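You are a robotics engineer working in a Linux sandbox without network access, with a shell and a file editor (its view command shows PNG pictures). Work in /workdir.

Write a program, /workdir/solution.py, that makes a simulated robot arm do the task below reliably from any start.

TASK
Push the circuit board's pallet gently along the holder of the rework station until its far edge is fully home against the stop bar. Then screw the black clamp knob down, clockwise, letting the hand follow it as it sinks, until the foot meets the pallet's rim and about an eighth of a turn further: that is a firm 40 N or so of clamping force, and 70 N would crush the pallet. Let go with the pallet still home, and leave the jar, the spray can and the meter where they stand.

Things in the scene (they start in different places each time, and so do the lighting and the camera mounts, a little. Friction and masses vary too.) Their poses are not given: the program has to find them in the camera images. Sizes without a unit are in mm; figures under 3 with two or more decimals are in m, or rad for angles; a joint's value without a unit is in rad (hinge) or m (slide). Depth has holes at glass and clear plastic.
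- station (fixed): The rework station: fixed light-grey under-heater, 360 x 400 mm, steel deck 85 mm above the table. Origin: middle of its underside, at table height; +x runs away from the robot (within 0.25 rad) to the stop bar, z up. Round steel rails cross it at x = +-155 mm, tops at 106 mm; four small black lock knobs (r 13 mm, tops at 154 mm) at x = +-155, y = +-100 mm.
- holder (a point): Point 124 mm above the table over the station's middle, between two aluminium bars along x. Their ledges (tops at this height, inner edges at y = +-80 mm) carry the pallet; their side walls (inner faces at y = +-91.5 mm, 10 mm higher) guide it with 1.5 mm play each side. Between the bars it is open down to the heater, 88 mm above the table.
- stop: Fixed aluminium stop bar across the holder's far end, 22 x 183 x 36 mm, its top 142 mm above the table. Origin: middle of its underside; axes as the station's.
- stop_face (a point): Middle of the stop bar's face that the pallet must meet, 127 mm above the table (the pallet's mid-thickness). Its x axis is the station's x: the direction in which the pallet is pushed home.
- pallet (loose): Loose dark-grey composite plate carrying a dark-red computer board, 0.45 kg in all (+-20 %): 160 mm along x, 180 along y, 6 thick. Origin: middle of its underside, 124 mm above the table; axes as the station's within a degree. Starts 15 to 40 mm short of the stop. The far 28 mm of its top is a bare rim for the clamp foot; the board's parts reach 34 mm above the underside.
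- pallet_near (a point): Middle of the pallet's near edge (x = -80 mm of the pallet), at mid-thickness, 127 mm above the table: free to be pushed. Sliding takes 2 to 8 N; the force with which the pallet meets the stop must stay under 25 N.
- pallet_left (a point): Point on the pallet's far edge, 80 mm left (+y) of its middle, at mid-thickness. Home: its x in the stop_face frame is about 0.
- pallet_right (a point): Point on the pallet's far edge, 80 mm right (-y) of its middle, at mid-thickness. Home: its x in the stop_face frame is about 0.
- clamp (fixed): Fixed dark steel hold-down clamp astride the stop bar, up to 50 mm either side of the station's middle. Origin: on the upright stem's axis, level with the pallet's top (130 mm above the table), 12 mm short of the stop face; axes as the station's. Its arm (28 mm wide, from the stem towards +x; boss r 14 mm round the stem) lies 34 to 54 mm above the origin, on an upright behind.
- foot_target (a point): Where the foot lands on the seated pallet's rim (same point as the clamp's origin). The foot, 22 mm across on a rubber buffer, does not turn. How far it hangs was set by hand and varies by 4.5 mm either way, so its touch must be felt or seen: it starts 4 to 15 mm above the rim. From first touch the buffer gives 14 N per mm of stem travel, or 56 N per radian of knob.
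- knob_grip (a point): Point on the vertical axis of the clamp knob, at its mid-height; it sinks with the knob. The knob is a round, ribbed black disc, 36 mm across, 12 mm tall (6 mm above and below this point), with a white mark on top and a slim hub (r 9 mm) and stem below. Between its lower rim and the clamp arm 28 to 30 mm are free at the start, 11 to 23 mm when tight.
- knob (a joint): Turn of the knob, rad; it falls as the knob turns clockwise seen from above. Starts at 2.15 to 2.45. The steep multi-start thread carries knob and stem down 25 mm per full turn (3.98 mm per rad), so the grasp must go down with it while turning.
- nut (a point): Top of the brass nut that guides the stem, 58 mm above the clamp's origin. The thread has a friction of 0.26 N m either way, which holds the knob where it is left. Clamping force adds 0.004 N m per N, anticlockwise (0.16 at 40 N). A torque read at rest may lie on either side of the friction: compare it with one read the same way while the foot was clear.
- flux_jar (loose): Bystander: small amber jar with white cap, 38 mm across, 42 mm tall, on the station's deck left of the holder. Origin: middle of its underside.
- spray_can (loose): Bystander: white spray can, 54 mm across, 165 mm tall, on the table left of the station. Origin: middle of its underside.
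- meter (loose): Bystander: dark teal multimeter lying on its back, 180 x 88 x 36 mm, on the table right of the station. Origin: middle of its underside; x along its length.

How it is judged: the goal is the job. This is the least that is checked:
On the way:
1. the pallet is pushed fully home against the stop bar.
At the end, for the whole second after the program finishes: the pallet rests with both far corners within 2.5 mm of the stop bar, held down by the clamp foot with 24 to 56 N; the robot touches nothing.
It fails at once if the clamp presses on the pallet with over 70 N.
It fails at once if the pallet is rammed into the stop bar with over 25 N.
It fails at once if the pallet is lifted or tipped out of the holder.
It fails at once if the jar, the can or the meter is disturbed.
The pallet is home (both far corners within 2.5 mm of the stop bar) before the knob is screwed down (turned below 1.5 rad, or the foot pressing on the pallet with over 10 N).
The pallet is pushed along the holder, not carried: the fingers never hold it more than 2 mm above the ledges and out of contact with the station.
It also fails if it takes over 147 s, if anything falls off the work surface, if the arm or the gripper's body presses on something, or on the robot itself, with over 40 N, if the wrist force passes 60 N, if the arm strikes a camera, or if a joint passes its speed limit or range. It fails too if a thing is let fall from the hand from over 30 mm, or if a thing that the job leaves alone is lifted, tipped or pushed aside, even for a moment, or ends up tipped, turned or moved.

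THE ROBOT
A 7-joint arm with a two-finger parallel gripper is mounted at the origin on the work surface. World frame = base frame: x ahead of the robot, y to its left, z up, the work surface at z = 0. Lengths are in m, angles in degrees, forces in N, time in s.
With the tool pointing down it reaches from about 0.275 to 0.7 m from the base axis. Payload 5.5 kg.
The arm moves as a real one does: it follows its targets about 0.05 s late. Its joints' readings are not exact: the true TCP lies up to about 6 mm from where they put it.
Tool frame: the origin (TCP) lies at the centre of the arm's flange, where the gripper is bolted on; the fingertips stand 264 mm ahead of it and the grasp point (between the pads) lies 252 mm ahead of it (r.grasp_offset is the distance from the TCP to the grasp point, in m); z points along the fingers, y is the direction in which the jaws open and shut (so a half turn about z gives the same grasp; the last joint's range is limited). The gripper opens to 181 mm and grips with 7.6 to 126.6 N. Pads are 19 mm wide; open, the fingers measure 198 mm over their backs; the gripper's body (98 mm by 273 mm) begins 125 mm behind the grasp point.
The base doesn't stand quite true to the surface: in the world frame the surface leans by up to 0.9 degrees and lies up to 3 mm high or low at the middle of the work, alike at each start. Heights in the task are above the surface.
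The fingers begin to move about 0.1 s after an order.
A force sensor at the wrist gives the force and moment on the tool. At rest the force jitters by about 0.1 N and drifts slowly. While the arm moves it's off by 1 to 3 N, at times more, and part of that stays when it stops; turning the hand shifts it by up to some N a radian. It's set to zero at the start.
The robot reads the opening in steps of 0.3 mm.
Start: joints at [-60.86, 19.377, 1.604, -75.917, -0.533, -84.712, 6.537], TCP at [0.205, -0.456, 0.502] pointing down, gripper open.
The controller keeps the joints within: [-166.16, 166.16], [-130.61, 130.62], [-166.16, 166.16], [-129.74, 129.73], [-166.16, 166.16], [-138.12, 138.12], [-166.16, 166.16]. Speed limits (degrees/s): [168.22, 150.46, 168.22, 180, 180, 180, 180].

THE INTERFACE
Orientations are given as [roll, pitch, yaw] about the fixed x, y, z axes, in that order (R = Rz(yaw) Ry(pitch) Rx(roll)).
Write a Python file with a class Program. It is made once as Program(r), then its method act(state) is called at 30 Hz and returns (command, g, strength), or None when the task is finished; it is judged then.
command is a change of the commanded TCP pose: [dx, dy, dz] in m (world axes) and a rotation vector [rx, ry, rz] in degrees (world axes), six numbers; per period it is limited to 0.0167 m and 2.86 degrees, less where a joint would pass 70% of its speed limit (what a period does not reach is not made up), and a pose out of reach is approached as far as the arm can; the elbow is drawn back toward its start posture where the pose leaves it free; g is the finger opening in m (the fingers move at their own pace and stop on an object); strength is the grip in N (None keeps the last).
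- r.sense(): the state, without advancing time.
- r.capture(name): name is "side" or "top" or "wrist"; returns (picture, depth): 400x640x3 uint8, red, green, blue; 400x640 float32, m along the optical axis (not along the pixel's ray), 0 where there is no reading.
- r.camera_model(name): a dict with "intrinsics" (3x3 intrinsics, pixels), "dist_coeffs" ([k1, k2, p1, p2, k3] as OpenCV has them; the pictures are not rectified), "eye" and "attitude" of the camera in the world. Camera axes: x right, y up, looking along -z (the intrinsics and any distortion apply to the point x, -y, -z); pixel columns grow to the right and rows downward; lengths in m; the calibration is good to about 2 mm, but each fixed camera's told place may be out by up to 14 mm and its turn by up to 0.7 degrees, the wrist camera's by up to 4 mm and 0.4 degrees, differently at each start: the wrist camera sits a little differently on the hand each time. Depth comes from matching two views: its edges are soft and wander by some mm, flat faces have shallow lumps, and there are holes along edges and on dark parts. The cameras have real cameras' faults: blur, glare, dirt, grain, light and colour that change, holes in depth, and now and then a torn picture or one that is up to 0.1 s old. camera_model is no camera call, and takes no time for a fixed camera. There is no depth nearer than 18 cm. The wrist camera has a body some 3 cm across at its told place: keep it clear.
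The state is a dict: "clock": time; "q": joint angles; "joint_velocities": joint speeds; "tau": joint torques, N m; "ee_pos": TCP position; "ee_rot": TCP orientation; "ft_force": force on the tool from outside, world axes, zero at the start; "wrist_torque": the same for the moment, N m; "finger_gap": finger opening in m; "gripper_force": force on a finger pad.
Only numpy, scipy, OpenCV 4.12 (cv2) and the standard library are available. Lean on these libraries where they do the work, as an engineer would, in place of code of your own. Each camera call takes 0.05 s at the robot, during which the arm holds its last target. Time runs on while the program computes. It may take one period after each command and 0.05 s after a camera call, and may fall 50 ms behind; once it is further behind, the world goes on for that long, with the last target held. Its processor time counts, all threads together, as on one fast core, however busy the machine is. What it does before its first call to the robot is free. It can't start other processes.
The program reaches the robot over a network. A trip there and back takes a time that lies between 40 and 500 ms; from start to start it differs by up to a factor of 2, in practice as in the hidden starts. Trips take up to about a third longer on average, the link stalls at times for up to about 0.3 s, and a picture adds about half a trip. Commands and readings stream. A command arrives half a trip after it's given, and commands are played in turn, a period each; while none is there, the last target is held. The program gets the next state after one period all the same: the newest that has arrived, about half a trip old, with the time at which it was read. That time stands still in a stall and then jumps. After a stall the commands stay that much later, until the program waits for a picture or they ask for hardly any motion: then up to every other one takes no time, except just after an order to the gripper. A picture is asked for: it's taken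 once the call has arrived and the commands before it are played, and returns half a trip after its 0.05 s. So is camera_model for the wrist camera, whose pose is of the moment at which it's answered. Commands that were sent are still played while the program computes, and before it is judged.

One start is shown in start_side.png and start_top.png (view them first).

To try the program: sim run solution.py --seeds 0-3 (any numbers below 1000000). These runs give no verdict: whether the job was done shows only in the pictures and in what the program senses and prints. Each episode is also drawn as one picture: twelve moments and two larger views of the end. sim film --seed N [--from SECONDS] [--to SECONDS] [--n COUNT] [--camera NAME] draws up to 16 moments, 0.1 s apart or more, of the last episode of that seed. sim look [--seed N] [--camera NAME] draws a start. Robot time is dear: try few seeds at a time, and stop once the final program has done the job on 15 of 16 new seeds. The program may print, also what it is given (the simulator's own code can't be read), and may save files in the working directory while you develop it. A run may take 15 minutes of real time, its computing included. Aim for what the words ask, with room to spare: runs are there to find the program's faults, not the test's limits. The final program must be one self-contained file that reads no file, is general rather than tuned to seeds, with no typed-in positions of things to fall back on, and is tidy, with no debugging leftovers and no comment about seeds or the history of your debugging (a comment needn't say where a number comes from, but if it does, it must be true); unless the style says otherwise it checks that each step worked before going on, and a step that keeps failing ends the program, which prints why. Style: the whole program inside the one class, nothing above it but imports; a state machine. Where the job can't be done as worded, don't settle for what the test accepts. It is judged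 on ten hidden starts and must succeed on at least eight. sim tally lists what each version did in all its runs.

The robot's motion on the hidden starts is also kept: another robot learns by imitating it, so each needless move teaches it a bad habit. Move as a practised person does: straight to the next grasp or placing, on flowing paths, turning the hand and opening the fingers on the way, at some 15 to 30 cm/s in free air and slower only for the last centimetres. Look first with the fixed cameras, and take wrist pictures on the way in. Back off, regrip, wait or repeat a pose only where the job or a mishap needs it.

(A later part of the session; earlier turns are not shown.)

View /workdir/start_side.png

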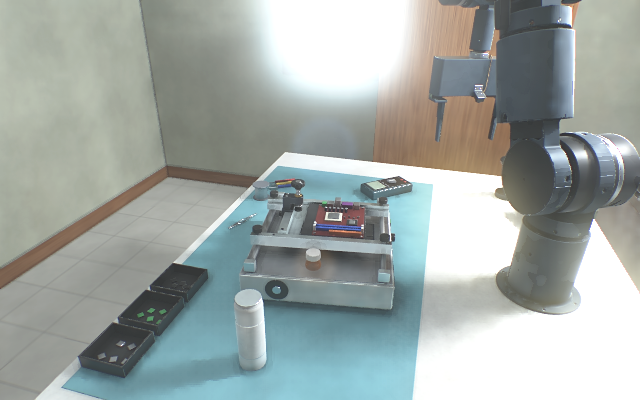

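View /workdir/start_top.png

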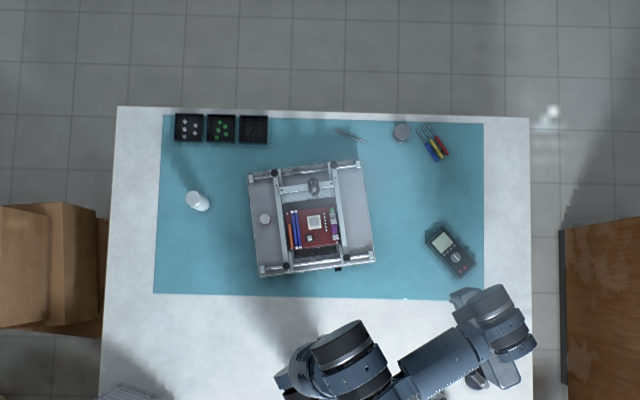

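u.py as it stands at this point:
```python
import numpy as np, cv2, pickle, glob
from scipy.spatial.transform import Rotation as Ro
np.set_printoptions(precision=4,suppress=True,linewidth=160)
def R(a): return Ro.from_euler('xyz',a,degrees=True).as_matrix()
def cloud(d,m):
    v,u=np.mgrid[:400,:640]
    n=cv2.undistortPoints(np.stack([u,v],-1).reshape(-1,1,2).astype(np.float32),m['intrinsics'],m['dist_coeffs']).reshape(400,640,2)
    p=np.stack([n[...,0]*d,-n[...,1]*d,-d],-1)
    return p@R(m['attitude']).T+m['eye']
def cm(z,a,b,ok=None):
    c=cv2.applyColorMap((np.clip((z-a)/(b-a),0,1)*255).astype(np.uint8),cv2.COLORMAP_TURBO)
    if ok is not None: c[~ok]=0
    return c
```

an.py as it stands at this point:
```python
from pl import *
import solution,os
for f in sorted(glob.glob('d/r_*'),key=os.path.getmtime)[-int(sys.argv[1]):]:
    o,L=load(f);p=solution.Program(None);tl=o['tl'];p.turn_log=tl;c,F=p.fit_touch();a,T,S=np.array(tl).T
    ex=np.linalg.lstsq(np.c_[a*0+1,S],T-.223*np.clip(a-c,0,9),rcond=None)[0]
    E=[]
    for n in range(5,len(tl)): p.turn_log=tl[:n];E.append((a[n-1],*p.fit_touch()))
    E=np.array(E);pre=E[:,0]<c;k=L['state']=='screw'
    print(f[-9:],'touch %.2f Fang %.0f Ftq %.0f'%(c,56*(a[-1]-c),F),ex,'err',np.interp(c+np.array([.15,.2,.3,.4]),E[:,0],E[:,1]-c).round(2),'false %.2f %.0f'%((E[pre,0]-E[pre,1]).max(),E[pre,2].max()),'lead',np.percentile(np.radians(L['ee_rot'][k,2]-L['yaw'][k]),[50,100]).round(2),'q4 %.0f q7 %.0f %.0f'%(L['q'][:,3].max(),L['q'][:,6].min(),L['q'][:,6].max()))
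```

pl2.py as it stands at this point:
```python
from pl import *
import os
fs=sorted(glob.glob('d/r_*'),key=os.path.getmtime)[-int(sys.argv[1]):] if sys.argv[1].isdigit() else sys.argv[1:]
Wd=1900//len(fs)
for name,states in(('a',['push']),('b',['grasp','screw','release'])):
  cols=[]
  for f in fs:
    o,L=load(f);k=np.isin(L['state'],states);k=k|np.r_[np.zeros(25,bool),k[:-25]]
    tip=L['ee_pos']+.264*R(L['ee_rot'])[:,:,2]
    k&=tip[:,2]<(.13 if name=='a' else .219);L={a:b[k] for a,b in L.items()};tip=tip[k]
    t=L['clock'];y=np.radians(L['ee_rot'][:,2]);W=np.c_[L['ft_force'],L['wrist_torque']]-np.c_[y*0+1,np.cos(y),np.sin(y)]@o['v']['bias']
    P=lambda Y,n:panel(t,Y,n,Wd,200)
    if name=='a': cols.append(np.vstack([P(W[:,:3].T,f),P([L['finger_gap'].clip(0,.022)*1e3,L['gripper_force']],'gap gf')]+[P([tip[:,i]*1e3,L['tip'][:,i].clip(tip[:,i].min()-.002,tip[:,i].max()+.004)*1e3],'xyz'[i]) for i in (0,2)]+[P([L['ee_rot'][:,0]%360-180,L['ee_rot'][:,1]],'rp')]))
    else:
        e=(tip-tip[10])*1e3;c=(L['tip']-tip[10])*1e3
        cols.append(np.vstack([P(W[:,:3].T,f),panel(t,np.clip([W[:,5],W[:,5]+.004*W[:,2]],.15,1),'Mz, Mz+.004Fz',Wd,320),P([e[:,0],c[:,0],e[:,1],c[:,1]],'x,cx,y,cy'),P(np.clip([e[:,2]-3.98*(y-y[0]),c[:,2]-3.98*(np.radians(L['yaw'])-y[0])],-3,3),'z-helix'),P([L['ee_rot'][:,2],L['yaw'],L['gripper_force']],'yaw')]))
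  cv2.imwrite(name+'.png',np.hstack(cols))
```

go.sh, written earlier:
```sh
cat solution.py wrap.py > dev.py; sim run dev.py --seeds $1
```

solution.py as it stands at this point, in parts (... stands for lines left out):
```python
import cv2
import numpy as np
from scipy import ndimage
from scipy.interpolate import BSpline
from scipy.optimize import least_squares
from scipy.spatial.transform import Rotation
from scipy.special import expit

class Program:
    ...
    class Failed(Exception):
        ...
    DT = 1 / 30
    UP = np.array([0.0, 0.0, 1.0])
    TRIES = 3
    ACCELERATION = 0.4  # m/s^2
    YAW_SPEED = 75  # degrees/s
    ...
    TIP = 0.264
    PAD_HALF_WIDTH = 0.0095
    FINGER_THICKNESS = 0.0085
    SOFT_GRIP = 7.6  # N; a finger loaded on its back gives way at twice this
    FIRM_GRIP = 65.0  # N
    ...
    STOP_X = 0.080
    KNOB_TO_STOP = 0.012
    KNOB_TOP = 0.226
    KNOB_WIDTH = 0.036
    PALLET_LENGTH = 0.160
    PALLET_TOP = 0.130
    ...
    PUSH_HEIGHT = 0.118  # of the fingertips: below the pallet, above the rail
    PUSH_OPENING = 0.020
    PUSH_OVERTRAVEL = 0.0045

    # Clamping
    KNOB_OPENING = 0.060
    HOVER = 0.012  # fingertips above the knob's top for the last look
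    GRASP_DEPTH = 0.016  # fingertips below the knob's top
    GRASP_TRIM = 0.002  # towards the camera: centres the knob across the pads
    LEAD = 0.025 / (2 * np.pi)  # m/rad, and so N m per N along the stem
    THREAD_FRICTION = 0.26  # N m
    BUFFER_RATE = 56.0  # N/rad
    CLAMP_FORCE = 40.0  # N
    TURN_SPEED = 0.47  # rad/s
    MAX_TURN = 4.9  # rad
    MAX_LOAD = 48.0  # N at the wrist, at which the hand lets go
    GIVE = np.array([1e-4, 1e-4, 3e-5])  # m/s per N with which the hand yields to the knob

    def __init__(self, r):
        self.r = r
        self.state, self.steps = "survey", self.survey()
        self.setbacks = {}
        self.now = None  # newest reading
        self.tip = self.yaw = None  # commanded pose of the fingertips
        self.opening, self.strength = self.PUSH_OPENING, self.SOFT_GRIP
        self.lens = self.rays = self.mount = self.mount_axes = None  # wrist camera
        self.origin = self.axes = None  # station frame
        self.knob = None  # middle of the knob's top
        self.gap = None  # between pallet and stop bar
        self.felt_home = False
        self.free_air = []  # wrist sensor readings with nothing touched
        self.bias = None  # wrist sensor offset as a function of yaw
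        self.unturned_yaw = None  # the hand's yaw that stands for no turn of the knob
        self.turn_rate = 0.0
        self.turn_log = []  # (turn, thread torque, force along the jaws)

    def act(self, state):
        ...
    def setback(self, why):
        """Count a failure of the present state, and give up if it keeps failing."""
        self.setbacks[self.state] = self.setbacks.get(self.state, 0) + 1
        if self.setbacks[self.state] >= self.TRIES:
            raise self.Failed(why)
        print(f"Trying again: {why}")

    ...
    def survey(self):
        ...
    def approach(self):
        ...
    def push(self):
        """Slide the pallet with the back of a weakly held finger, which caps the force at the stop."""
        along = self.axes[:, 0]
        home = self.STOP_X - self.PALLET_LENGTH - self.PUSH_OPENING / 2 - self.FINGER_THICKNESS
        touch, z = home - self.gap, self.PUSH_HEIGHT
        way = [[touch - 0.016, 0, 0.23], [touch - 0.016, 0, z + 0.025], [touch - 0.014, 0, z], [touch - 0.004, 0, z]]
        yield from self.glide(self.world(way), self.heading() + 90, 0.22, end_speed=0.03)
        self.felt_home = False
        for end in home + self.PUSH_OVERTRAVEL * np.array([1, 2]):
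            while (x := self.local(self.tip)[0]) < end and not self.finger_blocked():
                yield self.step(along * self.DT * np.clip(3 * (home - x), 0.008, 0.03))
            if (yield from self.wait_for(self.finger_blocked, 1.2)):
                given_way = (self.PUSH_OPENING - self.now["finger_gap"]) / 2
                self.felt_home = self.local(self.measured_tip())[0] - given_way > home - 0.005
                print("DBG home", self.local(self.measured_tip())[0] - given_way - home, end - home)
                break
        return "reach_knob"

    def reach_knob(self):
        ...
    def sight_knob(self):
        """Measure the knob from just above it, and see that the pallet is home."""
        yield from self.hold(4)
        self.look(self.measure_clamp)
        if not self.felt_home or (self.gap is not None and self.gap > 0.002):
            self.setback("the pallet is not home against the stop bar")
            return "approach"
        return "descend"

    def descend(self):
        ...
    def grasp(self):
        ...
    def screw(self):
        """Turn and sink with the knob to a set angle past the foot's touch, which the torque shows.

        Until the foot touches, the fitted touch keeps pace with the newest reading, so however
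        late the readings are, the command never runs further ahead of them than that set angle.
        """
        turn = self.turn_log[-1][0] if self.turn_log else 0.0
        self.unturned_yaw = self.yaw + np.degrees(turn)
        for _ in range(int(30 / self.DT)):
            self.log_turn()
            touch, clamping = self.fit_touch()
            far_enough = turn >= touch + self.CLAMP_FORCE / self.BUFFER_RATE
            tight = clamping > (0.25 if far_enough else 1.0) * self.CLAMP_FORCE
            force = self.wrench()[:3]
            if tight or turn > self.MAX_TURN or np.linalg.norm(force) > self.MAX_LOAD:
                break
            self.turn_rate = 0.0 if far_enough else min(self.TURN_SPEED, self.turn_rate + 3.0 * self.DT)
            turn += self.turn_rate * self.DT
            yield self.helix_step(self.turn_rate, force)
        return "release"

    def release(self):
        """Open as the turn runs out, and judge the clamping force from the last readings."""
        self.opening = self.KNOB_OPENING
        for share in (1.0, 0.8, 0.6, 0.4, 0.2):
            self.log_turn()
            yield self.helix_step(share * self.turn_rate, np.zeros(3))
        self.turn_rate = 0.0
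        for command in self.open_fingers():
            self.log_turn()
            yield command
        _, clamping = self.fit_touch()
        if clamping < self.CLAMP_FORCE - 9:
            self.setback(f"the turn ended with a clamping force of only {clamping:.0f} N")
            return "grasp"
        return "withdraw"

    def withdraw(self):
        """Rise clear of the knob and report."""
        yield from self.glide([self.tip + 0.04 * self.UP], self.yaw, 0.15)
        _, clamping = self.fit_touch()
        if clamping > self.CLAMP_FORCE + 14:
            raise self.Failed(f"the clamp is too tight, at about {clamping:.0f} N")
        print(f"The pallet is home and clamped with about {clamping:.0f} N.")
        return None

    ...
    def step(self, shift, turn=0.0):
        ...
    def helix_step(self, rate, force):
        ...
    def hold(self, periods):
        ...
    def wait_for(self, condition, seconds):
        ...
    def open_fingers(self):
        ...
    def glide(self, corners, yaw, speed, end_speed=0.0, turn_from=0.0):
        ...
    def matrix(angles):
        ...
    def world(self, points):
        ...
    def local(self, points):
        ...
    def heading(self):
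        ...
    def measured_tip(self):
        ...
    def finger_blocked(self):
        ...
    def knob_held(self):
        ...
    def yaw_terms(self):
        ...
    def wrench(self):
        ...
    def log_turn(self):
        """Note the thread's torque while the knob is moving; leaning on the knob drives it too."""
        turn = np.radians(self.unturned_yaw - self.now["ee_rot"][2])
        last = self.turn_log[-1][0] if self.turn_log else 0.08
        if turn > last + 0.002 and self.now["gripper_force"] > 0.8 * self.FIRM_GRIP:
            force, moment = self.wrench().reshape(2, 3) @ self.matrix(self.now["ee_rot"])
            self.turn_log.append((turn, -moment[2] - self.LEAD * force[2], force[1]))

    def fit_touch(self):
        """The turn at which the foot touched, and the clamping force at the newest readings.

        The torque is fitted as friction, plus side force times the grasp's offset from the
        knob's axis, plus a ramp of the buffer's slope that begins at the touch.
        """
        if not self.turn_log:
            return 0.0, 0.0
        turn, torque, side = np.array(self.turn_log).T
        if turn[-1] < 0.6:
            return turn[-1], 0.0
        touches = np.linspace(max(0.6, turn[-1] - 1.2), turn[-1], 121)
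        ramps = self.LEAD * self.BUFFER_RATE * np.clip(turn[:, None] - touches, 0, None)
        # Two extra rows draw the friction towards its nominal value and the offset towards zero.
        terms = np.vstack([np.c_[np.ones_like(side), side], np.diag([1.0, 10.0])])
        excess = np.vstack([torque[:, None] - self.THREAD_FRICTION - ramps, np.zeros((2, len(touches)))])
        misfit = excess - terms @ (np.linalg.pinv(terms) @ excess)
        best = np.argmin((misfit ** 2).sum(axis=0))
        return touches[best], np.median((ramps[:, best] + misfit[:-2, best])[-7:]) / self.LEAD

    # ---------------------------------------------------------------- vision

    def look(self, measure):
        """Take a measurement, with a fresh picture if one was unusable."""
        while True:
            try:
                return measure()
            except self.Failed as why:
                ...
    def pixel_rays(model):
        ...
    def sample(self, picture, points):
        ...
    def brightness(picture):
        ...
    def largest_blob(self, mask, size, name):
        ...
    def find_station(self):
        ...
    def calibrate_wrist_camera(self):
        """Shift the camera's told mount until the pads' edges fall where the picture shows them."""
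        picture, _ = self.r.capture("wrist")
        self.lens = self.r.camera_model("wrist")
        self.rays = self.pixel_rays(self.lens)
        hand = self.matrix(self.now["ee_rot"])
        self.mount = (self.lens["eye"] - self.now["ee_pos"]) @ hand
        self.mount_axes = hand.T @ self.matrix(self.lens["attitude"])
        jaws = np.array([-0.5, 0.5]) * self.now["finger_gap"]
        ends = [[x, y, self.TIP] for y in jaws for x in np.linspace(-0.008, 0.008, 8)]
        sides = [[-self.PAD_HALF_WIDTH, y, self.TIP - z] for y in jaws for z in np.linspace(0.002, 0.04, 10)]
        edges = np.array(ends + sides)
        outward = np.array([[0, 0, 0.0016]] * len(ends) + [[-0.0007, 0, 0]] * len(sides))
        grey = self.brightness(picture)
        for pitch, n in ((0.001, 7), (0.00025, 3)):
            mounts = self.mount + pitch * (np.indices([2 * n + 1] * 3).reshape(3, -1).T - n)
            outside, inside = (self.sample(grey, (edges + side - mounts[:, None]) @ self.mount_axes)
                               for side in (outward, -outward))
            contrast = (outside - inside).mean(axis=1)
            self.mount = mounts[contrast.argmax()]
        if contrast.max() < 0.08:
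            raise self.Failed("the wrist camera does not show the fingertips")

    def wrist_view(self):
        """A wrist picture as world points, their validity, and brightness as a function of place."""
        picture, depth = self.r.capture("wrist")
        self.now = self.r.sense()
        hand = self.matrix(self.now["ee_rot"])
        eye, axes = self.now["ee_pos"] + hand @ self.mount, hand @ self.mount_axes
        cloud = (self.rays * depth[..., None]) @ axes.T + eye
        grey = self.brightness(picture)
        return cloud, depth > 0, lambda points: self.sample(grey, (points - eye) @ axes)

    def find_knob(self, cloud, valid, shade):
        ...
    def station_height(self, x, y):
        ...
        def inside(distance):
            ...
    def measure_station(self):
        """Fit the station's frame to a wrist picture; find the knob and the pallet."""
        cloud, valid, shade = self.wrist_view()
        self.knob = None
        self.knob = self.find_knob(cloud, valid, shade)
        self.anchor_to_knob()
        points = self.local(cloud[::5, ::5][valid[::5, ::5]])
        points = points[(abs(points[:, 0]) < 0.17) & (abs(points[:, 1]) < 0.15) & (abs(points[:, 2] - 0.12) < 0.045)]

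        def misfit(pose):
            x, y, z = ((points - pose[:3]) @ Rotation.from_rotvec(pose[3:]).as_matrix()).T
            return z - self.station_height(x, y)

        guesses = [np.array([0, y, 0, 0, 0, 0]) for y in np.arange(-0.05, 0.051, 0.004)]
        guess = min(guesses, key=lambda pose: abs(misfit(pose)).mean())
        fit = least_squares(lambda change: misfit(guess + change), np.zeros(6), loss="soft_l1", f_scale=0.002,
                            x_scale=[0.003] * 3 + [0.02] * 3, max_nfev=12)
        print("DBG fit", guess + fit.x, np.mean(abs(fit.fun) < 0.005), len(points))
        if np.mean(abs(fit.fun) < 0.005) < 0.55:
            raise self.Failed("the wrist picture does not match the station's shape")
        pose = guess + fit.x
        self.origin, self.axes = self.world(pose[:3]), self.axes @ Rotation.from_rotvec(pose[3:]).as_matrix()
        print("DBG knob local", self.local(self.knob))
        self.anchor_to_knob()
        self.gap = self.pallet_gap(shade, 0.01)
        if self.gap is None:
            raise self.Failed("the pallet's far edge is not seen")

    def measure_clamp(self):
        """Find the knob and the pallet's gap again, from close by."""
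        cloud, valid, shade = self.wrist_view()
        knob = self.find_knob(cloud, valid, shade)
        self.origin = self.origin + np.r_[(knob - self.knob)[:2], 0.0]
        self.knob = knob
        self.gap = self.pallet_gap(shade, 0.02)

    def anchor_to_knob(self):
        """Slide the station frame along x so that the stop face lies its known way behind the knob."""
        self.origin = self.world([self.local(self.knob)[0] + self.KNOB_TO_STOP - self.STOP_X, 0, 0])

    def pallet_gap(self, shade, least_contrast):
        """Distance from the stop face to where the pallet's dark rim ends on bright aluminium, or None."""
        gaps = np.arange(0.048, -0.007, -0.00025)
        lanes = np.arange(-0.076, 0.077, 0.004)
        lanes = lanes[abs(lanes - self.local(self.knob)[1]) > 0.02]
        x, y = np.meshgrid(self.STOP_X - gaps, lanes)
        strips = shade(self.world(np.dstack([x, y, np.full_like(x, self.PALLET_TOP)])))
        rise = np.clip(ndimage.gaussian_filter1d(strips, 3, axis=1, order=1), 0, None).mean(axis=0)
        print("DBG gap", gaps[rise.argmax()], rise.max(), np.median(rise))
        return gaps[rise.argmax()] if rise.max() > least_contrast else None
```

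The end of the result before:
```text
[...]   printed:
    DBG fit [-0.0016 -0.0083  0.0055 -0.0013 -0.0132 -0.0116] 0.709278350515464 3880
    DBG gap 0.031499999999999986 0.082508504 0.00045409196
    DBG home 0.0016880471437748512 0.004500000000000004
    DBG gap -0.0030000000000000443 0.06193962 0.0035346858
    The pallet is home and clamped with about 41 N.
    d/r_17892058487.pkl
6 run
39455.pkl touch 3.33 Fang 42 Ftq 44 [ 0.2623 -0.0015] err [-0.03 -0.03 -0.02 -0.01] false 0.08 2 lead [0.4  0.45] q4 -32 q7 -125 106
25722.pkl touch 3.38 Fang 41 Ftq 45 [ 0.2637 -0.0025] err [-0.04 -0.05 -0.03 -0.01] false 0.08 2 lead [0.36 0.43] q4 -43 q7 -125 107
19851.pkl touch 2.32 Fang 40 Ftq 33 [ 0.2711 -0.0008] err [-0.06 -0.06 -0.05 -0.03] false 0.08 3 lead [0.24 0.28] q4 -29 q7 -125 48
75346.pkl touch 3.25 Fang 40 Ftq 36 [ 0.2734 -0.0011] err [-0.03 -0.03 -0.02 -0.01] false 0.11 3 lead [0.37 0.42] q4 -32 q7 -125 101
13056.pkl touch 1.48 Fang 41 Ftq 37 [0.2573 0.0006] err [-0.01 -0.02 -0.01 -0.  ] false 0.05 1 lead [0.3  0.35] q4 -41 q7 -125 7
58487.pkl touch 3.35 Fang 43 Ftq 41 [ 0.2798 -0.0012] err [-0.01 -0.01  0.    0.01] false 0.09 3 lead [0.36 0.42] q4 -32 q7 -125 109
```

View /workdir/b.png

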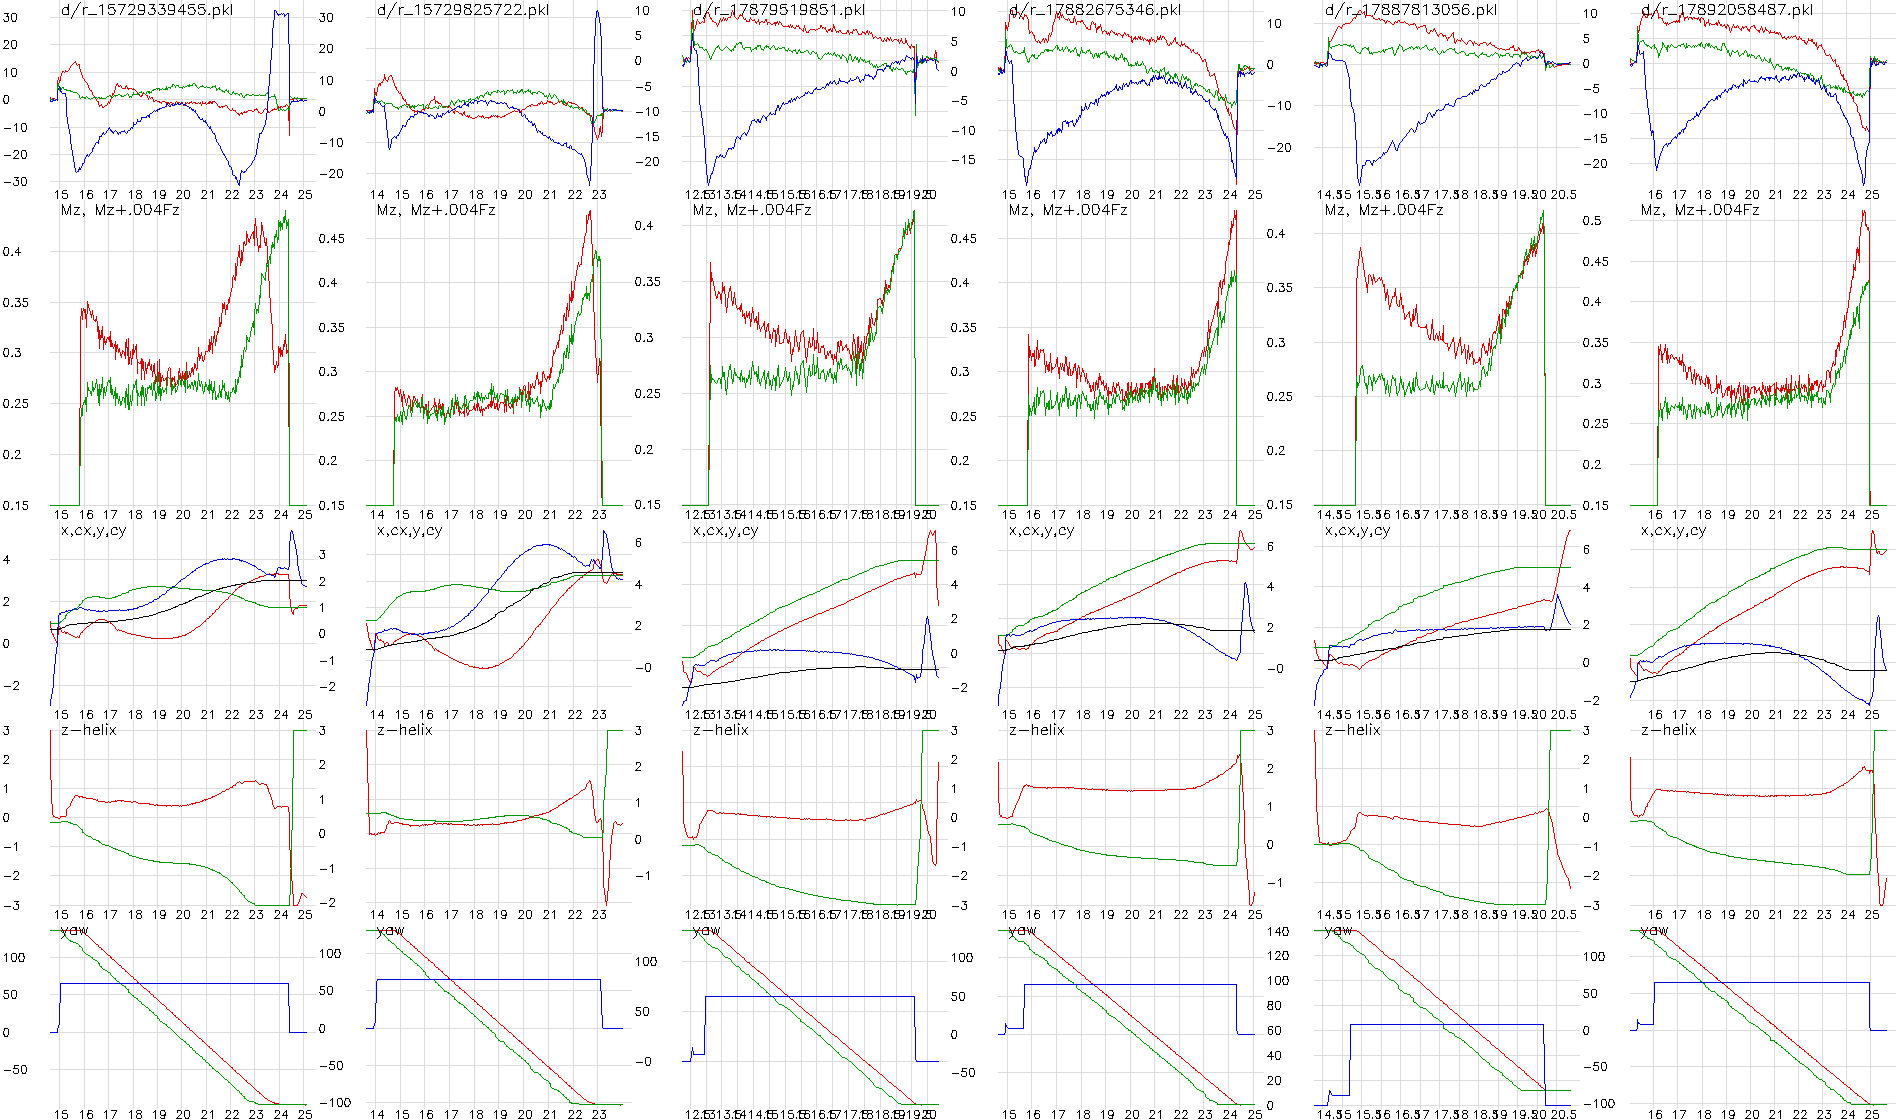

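```bash
cd /workdir; sim film --seed 6 --from 5 --to 6.8 --n 4 --camera wrist
cat > ed3.py <<'E'
s=open('solution.py').read()
def rep(a,b):
    global s
    assert a in s,a
    s=s.replace(a,b)
s=s[:s.index('    def pallet_gap(')]+'''    def pallet_gap(self, points):
        """How far the pallet is from the stop bar, by the step from the heater up to its near edge."""
        x, y, z = self.local(points).T
        raised = (x > -0.14) & (z > self.PALLET_TOP - 0.006) & (z < self.PALLET_TOP + 0.03)
        x, y = x[raised], y[raised]
        lanes = [x[abs(y - middle) < 0.004] for middle in np.linspace(-0.064, 0.064, 17)]
        gaps = np.array([self.STOP_X - self.PALLET_LENGTH - np.sort(lane)[5] for lane in lanes if len(lane) > 200])
        print("DBG gap", (gaps * 1e3).round(), np.median(gaps))
        if len(gaps) < 8 or np.mean(abs(gaps - np.median(gaps)) < 0.003) < 0.5 or not -0.006 < np.median(gaps) < 0.05:
            raise self.Failed("the pallet's near edge is not seen clearly")
        return np.median(gaps)
'''
rep('''        self.gap = self.pallet_gap(shade, 0.01)
        if self.gap is None:
            raise self.Failed("the pallet's far edge is not seen")
''','''        self.gap = self.pallet_gap(cloud[valid])
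''')
rep('self.pallet_gap(shade, 0.02)','self.pallet_gap(cloud[valid])')
rep('(self.gap is not None and self.gap > 0.002)','self.gap > 0.004')
rep('> home - 0.005','> home - 0.0035')
rep('GRASP_TRIM = 0.002','GRASP_TRIM = 0.001')
rep('np.median((ramps[:, best] + misfit[:-2, best])[-7:]) / self.LEAD','(ramps[-1, best] + np.median(misfit[:-2, best][-7:])) / self.LEAD')
open('solution.py','w').write(s)
E
python3 ed3.py
cat > off2.py <<'E'
from u import *
import solution,os,sys
for f in sorted(glob.glob('d/r_*'),key=os.path.getmtime)[-int(sys.argv[1]):]:
    o=pickle.load(open(f,'rb'))
    class F:
        i=-1
        def capture(s,n): s.i+=1; return o['pics'][s.i][1]
        def camera_model(s,n): return o['models'][n]
        def sense(s): return o['pics'][s.i][2]
    p=solution.Program(F());p.now=o['log'][0];print(f)
    for fn in(p.find_station,p.calibrate_wrist_camera,p.measure_station,p.measure_clamp):
        try: fn()
        except p.Failed as e: print('FAILED',e)
E
python3 off2.py 99 | grep -v -e knob -e fit; cp $(ls -t pics/* | head -1) c.png
```

View /workdir/c.png

```text
picture: /workdir/pics/part_0_6.png
d/r_15117323942.pkl
DBG gap [14. 14. 25. 24. 24. 26. 25. 24. 23. 23. 23. 24. 25. 25. 25. 25. 25.] 0.024185050517760986
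DBG gap [-1. -1. -1. -1. -2. -2. -1. -1. -2. -2. -1. -3. -2. -3. -1. -3. -2.] -0.0015640232604528792
d/r_15118602995.pkl
DBG gap [26. 25. 25. 25. 27. 27. 25. 26. 26. 25. 24. 23. 24. 25. 25. 24. 25.] 0.02488283937085682
DBG gap [-1. -1.  0. -1. -2. -3. -2. -1. -1. -2. -1. -1. -1. -1. -2. -1. -1.] -0.0012533621308167958
d/r_15727991242.pkl
DBG gap [20. 20. 21. 20. 20. 20. 21. 20. 21. 22. 22. 21. 21. 22. 21. 22. 21.] 0.021003178832742303
DBG gap [-1.  0. -0.  0. -0. -0. -1.  0. -0. -0. -0. -0.  0. -1. -1.  0. -1.] -0.0002944435074326013
d/r_15728055463.pkl
DBG gap [16. 16. 16. 16. 17. 17. 17. 18. 16. 16. 15. 15. 16. 16. 16. 18. 17.] 0.016195069201166493
DBG gap [ -1.  -1.  -1.  -1.  -1.  -1.  -2.  -2.  -2.  -2.  -2.  -2.  -1.  -3. -12. -17. -21.] -0.0019713476206783265
d/r_15729339455.pkl
DBG gap [22. 21. 23. 34. 34. 34. 35. 36. 34. 35. 36. 37. 36. 36. 35. 34. 34.] 0.03428335310480954
DBG gap [ -3.  -3.  -2.  -2.  -2.  -2.  -2.  -2.  -2.  -3.  -3.  -3.  -2.  -5. -14. -17. -24.] -0.002536987044767944
d/r_15729825722.pkl
DBG gap [31. 31. 31. 31. 30. 30. 30. 32. 32. 32. 30. 30. 31. 30. 30. 32. 32.] 0.030536586885226202
DBG gap [-2. -2. -1. -2. -3. -3. -2. -2. -3. -1. -1. -1. -2. -2. -2. -2. -2.] -0.0022438960305582317
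d/r_17879519851.pkl
DBG gap [16. 16. 16. 16. 17. 17. 17. 17. 17. 16. 16. 16. 16. 17. 17. 17. 16.] 0.016040478221398008
DBG gap [ -1.  -2.  -2.  -2.  -1.  -1.  -2.  -2.  -2.  -1.  -1.  -1.  -1.  -3. -12. -17. -21.] -0.0015923170655779556
d/r_17882675346.pkl
DBG gap [22. 21. 23. 34. 35. 34. 35. 36. 34. 35. 36. 37. 36. 36. 35. 34. 34.] 0.034662372789521834
DBG gap [ -3.  -3.  -2.  -2.  -2.  -1.  -2.  -1.  -2.  -3.  -2.  -2.  -2.  -5. -13. -17. -24.] -0.0024258257613653106
d/r_17887813056.pkl
DBG gap [24. 35. 34. 35. 34. 35. 35. 35. 37. 37. 36. 36. 35. 35. 35. 36. 35.] 0.03520385337025515
DBG gap [ -3.  -2.  -2.  -2.  -2.  -1.  -1.  -2.  -2.  -2.  -2.  -3.  -2.  -2.  -3.  -4. -12.] -0.0021007152112598876
d/r_17892058487.pkl
DBG gap [35. 35. 36. 36. 35. 35. 36. 37. 38. 38. 37. 37. 37. 36. 36. 37. 37.] 0.036374441292030116
DBG gap [-3. -3. -2. -2. -2. -3. -3. -2. -2. -3. -2. -2. -2. -3. -2. -4. -3.] -0.002498689701492876
```

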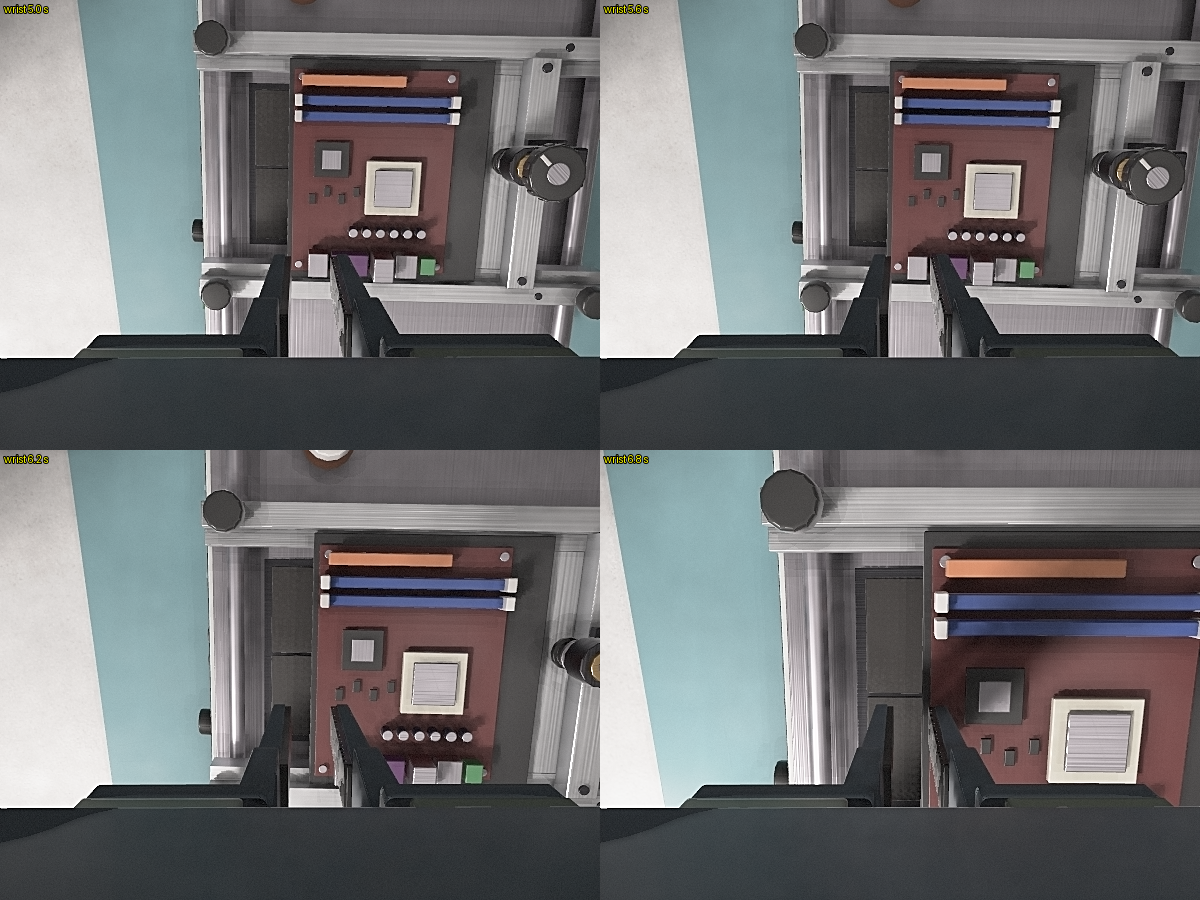

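```bash
cd /workdir; cat > ed4.py <<'E'
s=open('solution.py').read()
def rep(a,b):
    global s
    assert a in s,a
    s=s.replace(a,b)
rep('z > self.PALLET_TOP - 0.006','z > self.PALLET_TOP - 0.012')
rep('picture, _ = self.r.capture("wrist")','picture, depth = self.r.capture("wrist")')
rep('''        if contrast.max() < 0.08:
            raise self.Failed("the wrist camera does not show the fingertips")''','''        x, y, z = ((self.rays * depth[..., None])[(depth > 0) & (depth < 0.3)] @ self.mount_axes.T + self.mount).T
        pads = y[(abs(x) < 0.005) & (abs(z - self.TIP + 0.024) < 0.015)]
        print("DBG cal", contrast.max(), len(pads), np.median(abs(abs(pads) - jaws[1])))
        depth_disagrees = len(pads) > 100 and np.median(abs(abs(pads) - jaws[1])) > 0.0025
        if contrast.max() < 0.08 or depth_disagrees:
            raise self.Failed("the wrist camera does not show the fingertips clearly")''')
rep('''        self.now = self.r.sense()
''','''        self.now = self.r.sense()
        print("DBG track", self.measured_tip() - self.tip)
        if np.linalg.norm(self.measured_tip() - self.tip) > 0.005:  # the controller cut the last move short
            self.tip = self.measured_tip()
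''')
open('solution.py','w').write(s)
E
python3 ed4.py; sh go.sh 6-7 | grep -v drawn
cat solution.py > dev2.py; cat >> dev2.py <<'E'
_B=Program
class Program(_B):
    n=0;m=0
    def push(s):
        r=yield from super().push()
        s.n+=1
        if s.n==1: s.felt_home=False
        return r
    def screw(s):
        s.m+=1
        if s.m==1: s.CLAMP_FORCE=18.
        g=super().screw()
        for c in g:
            if s.m==1 and np.radians(s.unturned_yaw-s.yaw)>1.75: break
            s.CLAMP_FORCE=40.
            yield c
        return "release"
E
cat wrap.py >> dev2.py; sim run dev2.py --seeds 8; python3 an.py 3; python3 pl2.py 3
```

View /workdir/b.png

```text
seed 6: ran (23.52 s, 0.14 s of it while the program computed)
  peaks (forces smoothed over 0.04 s; joint_speed as a share of its limit): {'wrist_N': 30.58, 'joint_speed': 0.31}
  printed:
    DBG cal 0.6102121 1018 0.0003582943464035121
    DBG track [-0.0005 -0.002   0.0006]
    DBG knob [ 0.6586 -0.0278  0.2314] [ 0.0022 -0.0013  0.    ] 0.6418802
    DBG fit [ 0.0001  0.0003  0.0051 -0.0036 -0.0166 -0.0239] 0.7367482161060143 3924
    DBG knob local [0.0714 0.0122 0.2252]
    DBG gap [30. 22. 23. 23. 21. 21. 22. 21. 21. 23. 23. 22. 23. 21. 22. 22. 22.] 0.022181223700528982
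    DBG home 0.00031210123658413635 0.004500000000000004
    DBG track [-0.0006 -0.0003  0.0014]
    DBG knob [ 0.6593 -0.0231  0.2315] [ 0.0008 -0.0013  0.    ] 0.61723167
    DBG gap [-0.  0. -0.  0. -0. -0. -0.  0. -0.  1.  0.  1.  1.  1.  1. -0.  1.] 0.0003126832849032063
    The pallet is home and clamped with about 33 N.
    d/r_18061399256.pkl
seed 7: ran (22.87 s, 0.18 s of it while the program computed)
  peaks (forces smoothed over 0.04 s; joint_speed as a share of its limit): {'wrist_N': 20.1, 'joint_speed': 0.34}
  printed:
    DBG cal 0.36282614 1033 0.00035703312616122695
    DBG track [ 0.0002 -0.0026  0.0009]
    DBG knob [0.6692 0.0802 0.2322] [ 0.0018 -0.0008  0.    ] 0.5760183
    DBG fit [ 0.002  -0.0133  0.0064 -0.0063 -0.0223 -0.0111] 0.7227518680752384 3881
    DBG knob local [0.0706 0.036  0.2245]
    DBG gap [19. 24. 29. 19. 19. 19. 20. 20. 20. 20. 19. 19. 20. 20. 19. 19. 19.] 0.019415710503654565
    DBG home -0.0013839441155904242 0.004500000000000004
    DBG track [-0.0005  0.0003  0.001 ]
    DBG knob [0.6687 0.0843 0.2309] [ 0.0005 -0.0013  0.    ] 0.62859815
    DBG gap [-1. -0.  0. -0. -0. -1. -1. -1.  0. -0.  0.  0.  0. -0.  1.  0.  1.] -0.00010539631066180943
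    The pallet is home and clamped with about 37 N.
    d/r_18061304731.pkl
2 run
seed 8: ran (35.14 s, 0.15 s of it while the program computed)
  peaks (forces smoothed over 0.04 s; joint_speed as a share of its limit): {'wrist_N': 53.04, 'joint_speed': 0.32}
  printed:
    DBG cal 0.2604473 1054 0.0003308033410991604
    DBG track [-0.0003 -0.0019  0.0006]
    DBG knob [0.6484 0.0667 0.2313] [ 0.0022 -0.0013  0.    ] 0.6544217
    DBG fit [-0.0001 -0.002   0.0053 -0.0051 -0.0171 -0.005 ] 0.702887537993921 3948
    DBG knob local [ 0.072  -0.0116  0.2248]
    DBG gap [24. 37. 36. 35. 36. 36. 36. 36. 37. 37. 36. 37. 36. 35. 35. 37. 37.] 0.036132390129876665
    DBG home -0.0003394121867241473 0.004500000000000004
    DBG track [-0.0004  0.0012  0.001 ]
    DBG knob [0.6476 0.0713 0.2304] [ 0.0005 -0.001   0.    ] 0.5221057
    DBG gap [ -1.  -0.   0.  -1.  -0.  -0.   0.  -0.  -0.  -1.  -0.  -1.  -0.   0.  -1.  -2. -11.] -0.00042475848847975395
    Trying again: the pallet is not home against the stop bar
    DBG track [ 0.0001 -0.0022  0.0009]
    DBG knob [0.6484 0.0704 0.2311] [ 0.0015 -0.0015  0.    ] 0.6929937
    DBG fit [-0.0012 -0.0007 -0.0002  0.0009 -0.0108  0.0051] 0.7226371362348699 3883
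    DBG knob local [ 0.0716 -0.0119  0.224 ]
    DBG gap [-0. -0. -1. -0. -0. -1. -0. -0. -0. -0. -0. -0.  1.  1.  1. -0. -1.] -0.00027040772352233955
    DBG home -0.0020305829990299173 0.004500000000000004
    DBG track [-0.0004 -0.0007  0.0014]
    DBG knob [0.6476 0.0705 0.2305] [ 0.0002 -0.0013  0.    ] 0.5207879
    DBG gap [ 1.  1.  1.  1.  0.  1.  0.  2.  1.  1.  2.  1.  1. -0. -0. -3. -9.] 0.000713502558911297
    Trying again: the turn ended with a clamping force of only 17 N
    Trying again: the turn ended with a clamping force of only 16 N
    The pallet is home and clamped with about 32 N.
    d/r_18091536511.pkl
seed 8 drawn, picture: /workdir/pics/film_24_8.png
1 run
04731.pkl touch 2.22 Fang 40 Ftq 37 [ 0.2671 -0.001 ] err [-0.05 -0.05 -0.03 -0.02] false 0.09 6 lead [0.29 0.34] q4 -32 q7 -124 42
99256.pkl touch 2.56 Fang 38 Ftq 33 [ 0.2677 -0.0016] err [-0.09 -0.07 -0.05 -0.04] false 0.08 5 lead [0.33 0.39] q4 -38 q7 -125 60
36511.pkl touch 1.92 Fang 38 Ftq 32 [ 0.2698 -0.0028] err [ 0.02  0.01  0.02 -0.03] false 0.40 18 lead [0.28 0.37] q4 -40 q7 -126 30
```

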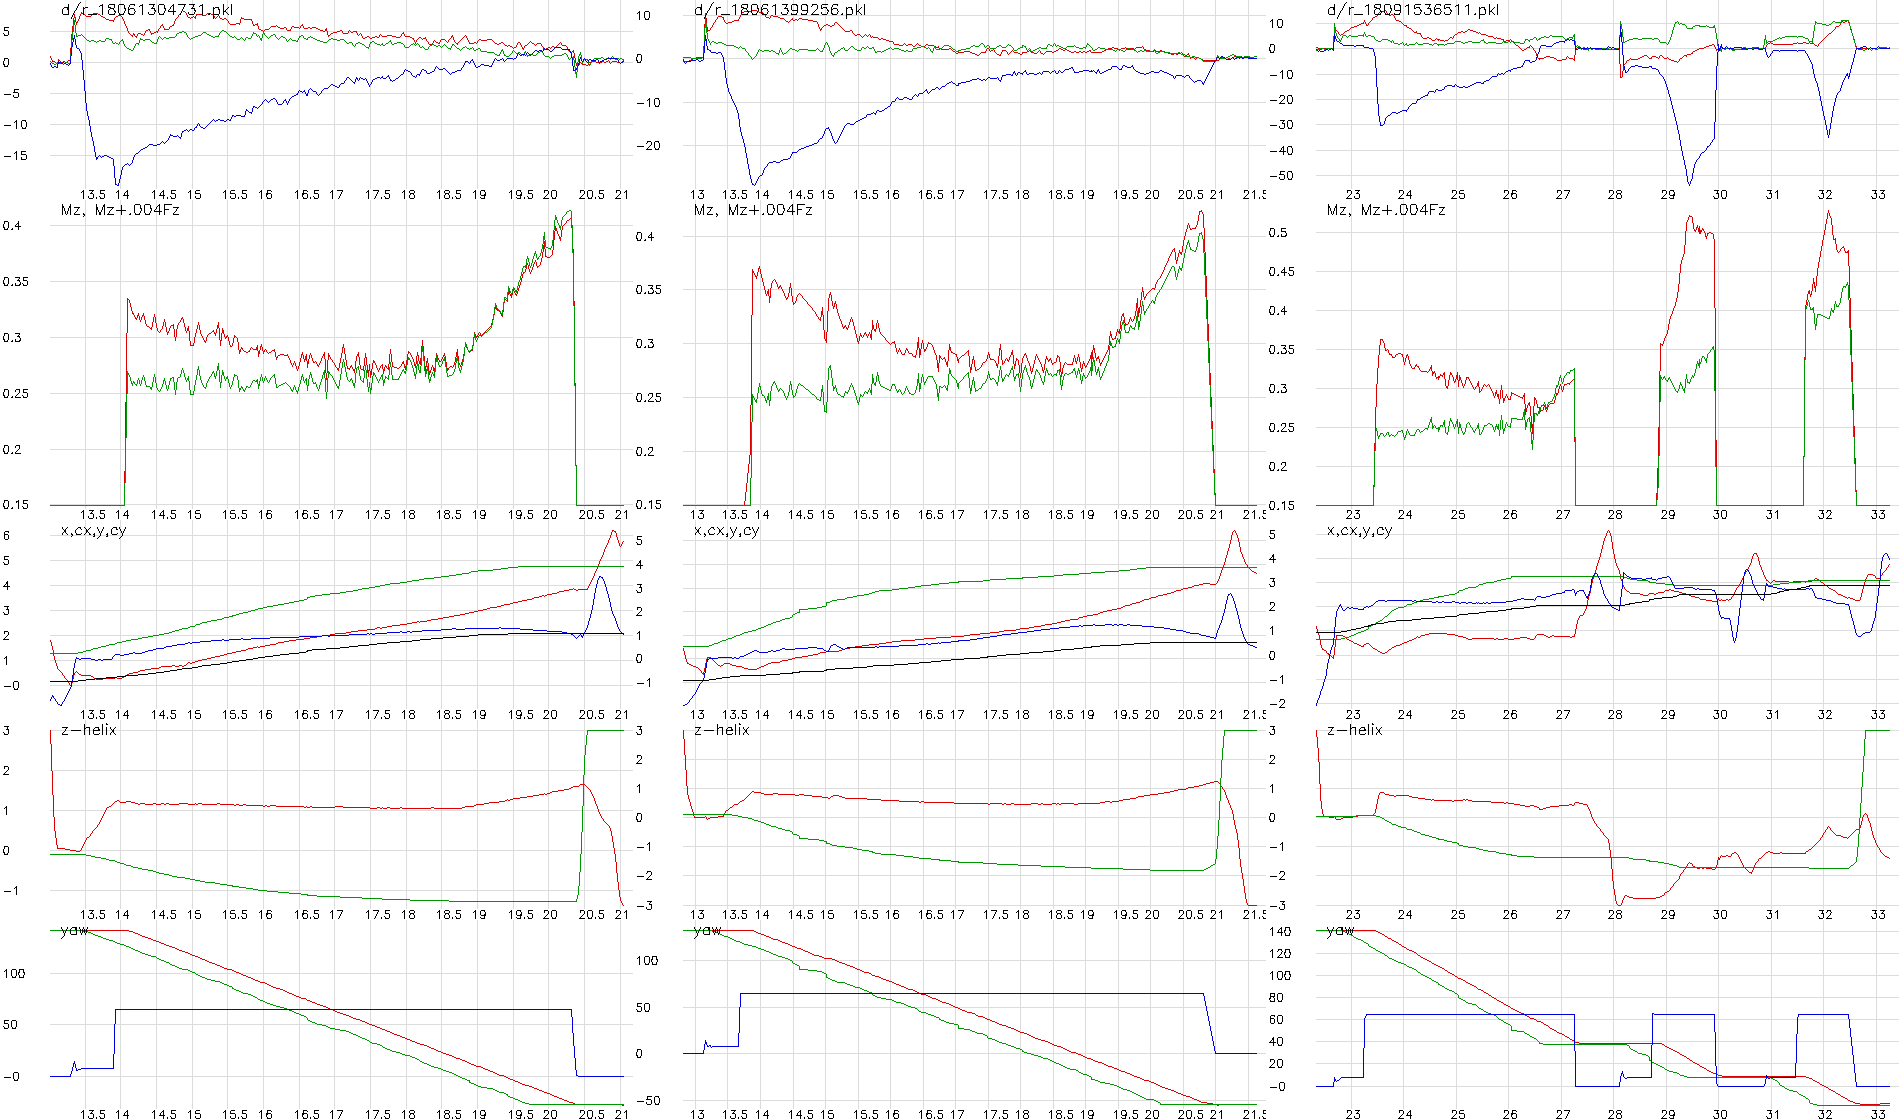

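```bash
cd /workdir; cat > ed5.py <<'E'
s=open('solution.py').read()
def rep(a,b):
    global s
    assert a in s,a
    s=s.replace(a,b)
rep('''    CLAMP_FORCE = 40.0  # N
''','''    CLAMP_FORCE = 40.0  # N
    SQUEEZE = 0.75  # rad past the foot's touch, at which the fingers are told to open
''')
rep('touch + self.CLAMP_FORCE / self.BUFFER_RATE','touch + self.SQUEEZE')
rep('''force along the jaws)
''','''force along the jaws, which grasp)
        self.latest_touch = np.inf  # once the touch is certain, a regrip cannot move it later
''')
rep('force[2], force[1]))','force[2], force[1], self.setbacks["release"]))')
rep('import cv2\n','from collections import Counter\n\nimport cv2\n')
rep('self.setbacks = {}','self.setbacks = Counter()')
rep('self.setbacks[self.state] = self.setbacks.get(self.state, 0) + 1','self.setbacks[self.state] += 1')
rep('turn, torque, side = np','turn, torque, side, grasp = np')
rep('''        touches = np.linspace(max(0.6, turn[-1] - 1.2), turn[-1], 121)
''','''        touches = np.linspace(max(0.6, turn[-1] - 1.2), min(turn[-1], self.latest_touch), 121)
''')
rep('''        # Two extra rows draw the friction towards its nominal value and the offset towards zero.
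        terms = np.vstack([np.c_[np.ones_like(side), side], np.diag([1.0, 10.0])])
        excess = np.vstack([torque[:, None] - self.THREAD_FRICTION - ramps, np.zeros((2, len(touches)))])
''','''        sides = side[:, None] * (grasp[:, None] == np.arange(self.TRIES))
        prior = np.diag([1.0] + [10.0] * self.TRIES)  # draws the friction to its nominal value, the offsets to zero
        terms = np.vstack([np.c_[np.ones_like(side), sides], prior])
        excess = np.vstack([torque[:, None] - self.THREAD_FRICTION - ramps, np.zeros((len(prior), len(touches)))])
''')
rep('misfit[:-2, best]','misfit[:len(turn), best]')
rep("times the grasp's offset","times each grasp's offset")
rep('''        _, clamping = self.fit_touch()
        if clamping < self.CLAMP_FORCE - 9:
''','''        clamping = self.clamping_force()
        if clamping < self.CLAMP_FORCE - 10:
            if clamping > 0.3 * self.CLAMP_FORCE:
                self.latest_touch, _ = self.fit_touch()
''')
rep('''        _, clamping = self.fit_touch()
        if clamping >''','''        clamping = self.clamping_force()
        if clamping >''')
rep('''    # ---------------------------------------------------------------- vision
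''','''    def clamping_force(self):
        """Mean of the clamping forces that the torque and the angle past the touch show."""
        if not self.turn_log:
            return 0.0
        touch, by_torque = self.fit_touch()
        return (by_torque + self.BUFFER_RATE * (self.turn_log[-1][0] - touch)) / 2

    # ---------------------------------------------------------------- vision
''')
rep('''        for _ in range(int(30 / self.DT)):
''','''        speed = self.TURN_SPEED / (2 if self.setbacks["release"] else 1)
        for _ in range(int(30 / self.DT)):
''')
rep('min(self.TURN_SPEED, self.turn_rate','min(speed, self.turn_rate')
rep('self.gap > 0.004','self.gap > 0.003')
open('solution.py','w').write(s)
d=open('dev2.py').read();open('dev2.py','w').write(s+d[d.index('_B=Program'):])
E
python3 ed5.py; sim run dev2.py --seeds 8 | grep -v DBG; python3 an.py 1
cat > mark.py <<'E'
from u import *
import solution
for f in('d/r_15117323942.pkl','d/r_15118602995.pkl'):
    o=pickle.load(open(f,'rb'))
    class F:
        i=-1
        def capture(s,n): s.i+=1; return o['pics'][s.i][1]
        def camera_model(s,n): return o['models'][n]
        def sense(s): return o['pics'][s.i][2]
    p=solution.Program(F());p.now=o['log'][0];p.tip=np.zeros(3);p.find_station();p.calibrate_wrist_camera();p.measure_station();r=[]
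    for k in range(2):
        c,v,sh=p.wrist_view();kn=p.find_knob(c,v,sh);a=np.radians(np.arange(0,360,.5))
        b=sum(sh(kn+q*np.c_[np.cos(a),np.sin(a),0*a]) for q in(.01,.012,.014));w=np.clip(b-(b.max()+np.median(b))/2,0,9)
        r.append((np.degrees(np.angle((w*np.exp(1j*a)).sum())),p.now['ee_rot'][2]))
    print('mark, hand turned',(np.array(r[0])-r[1])%360)
E
python3 mark.py | grep -v DBG
```

```text
seed 8: ran (33.27 s, 0.15 s of it while the program computed)
  peaks (forces smoothed over 0.04 s; joint_speed as a share of its limit): {'wrist_N': 32.9, 'joint_speed': 0.32}
  printed:
    Trying again: the pallet is not home against the stop bar
    Trying again: the turn ended with a clamping force of only 18 N
    The pallet is home and clamped with about 41 N.
    d/r_18427767651.pkl
seed 8 drawn, picture: /workdir/pics/film_25_8.png
1 run
mark, hand turned [166.2437 168.6154]
mark, hand turned [217.6042 218.0151]
Traceback (most recent call last):
  File "/workdir/an.py", line 4, in <module>
    o,L=load(f);p=solution.Program(None);tl=o['tl'];p.turn_log=tl;c,F=p.fit_touch();a,T,S=np.array(tl).T
                                                                                    ^^^^^
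ValueError: too many values to unpack (expected 3)
```

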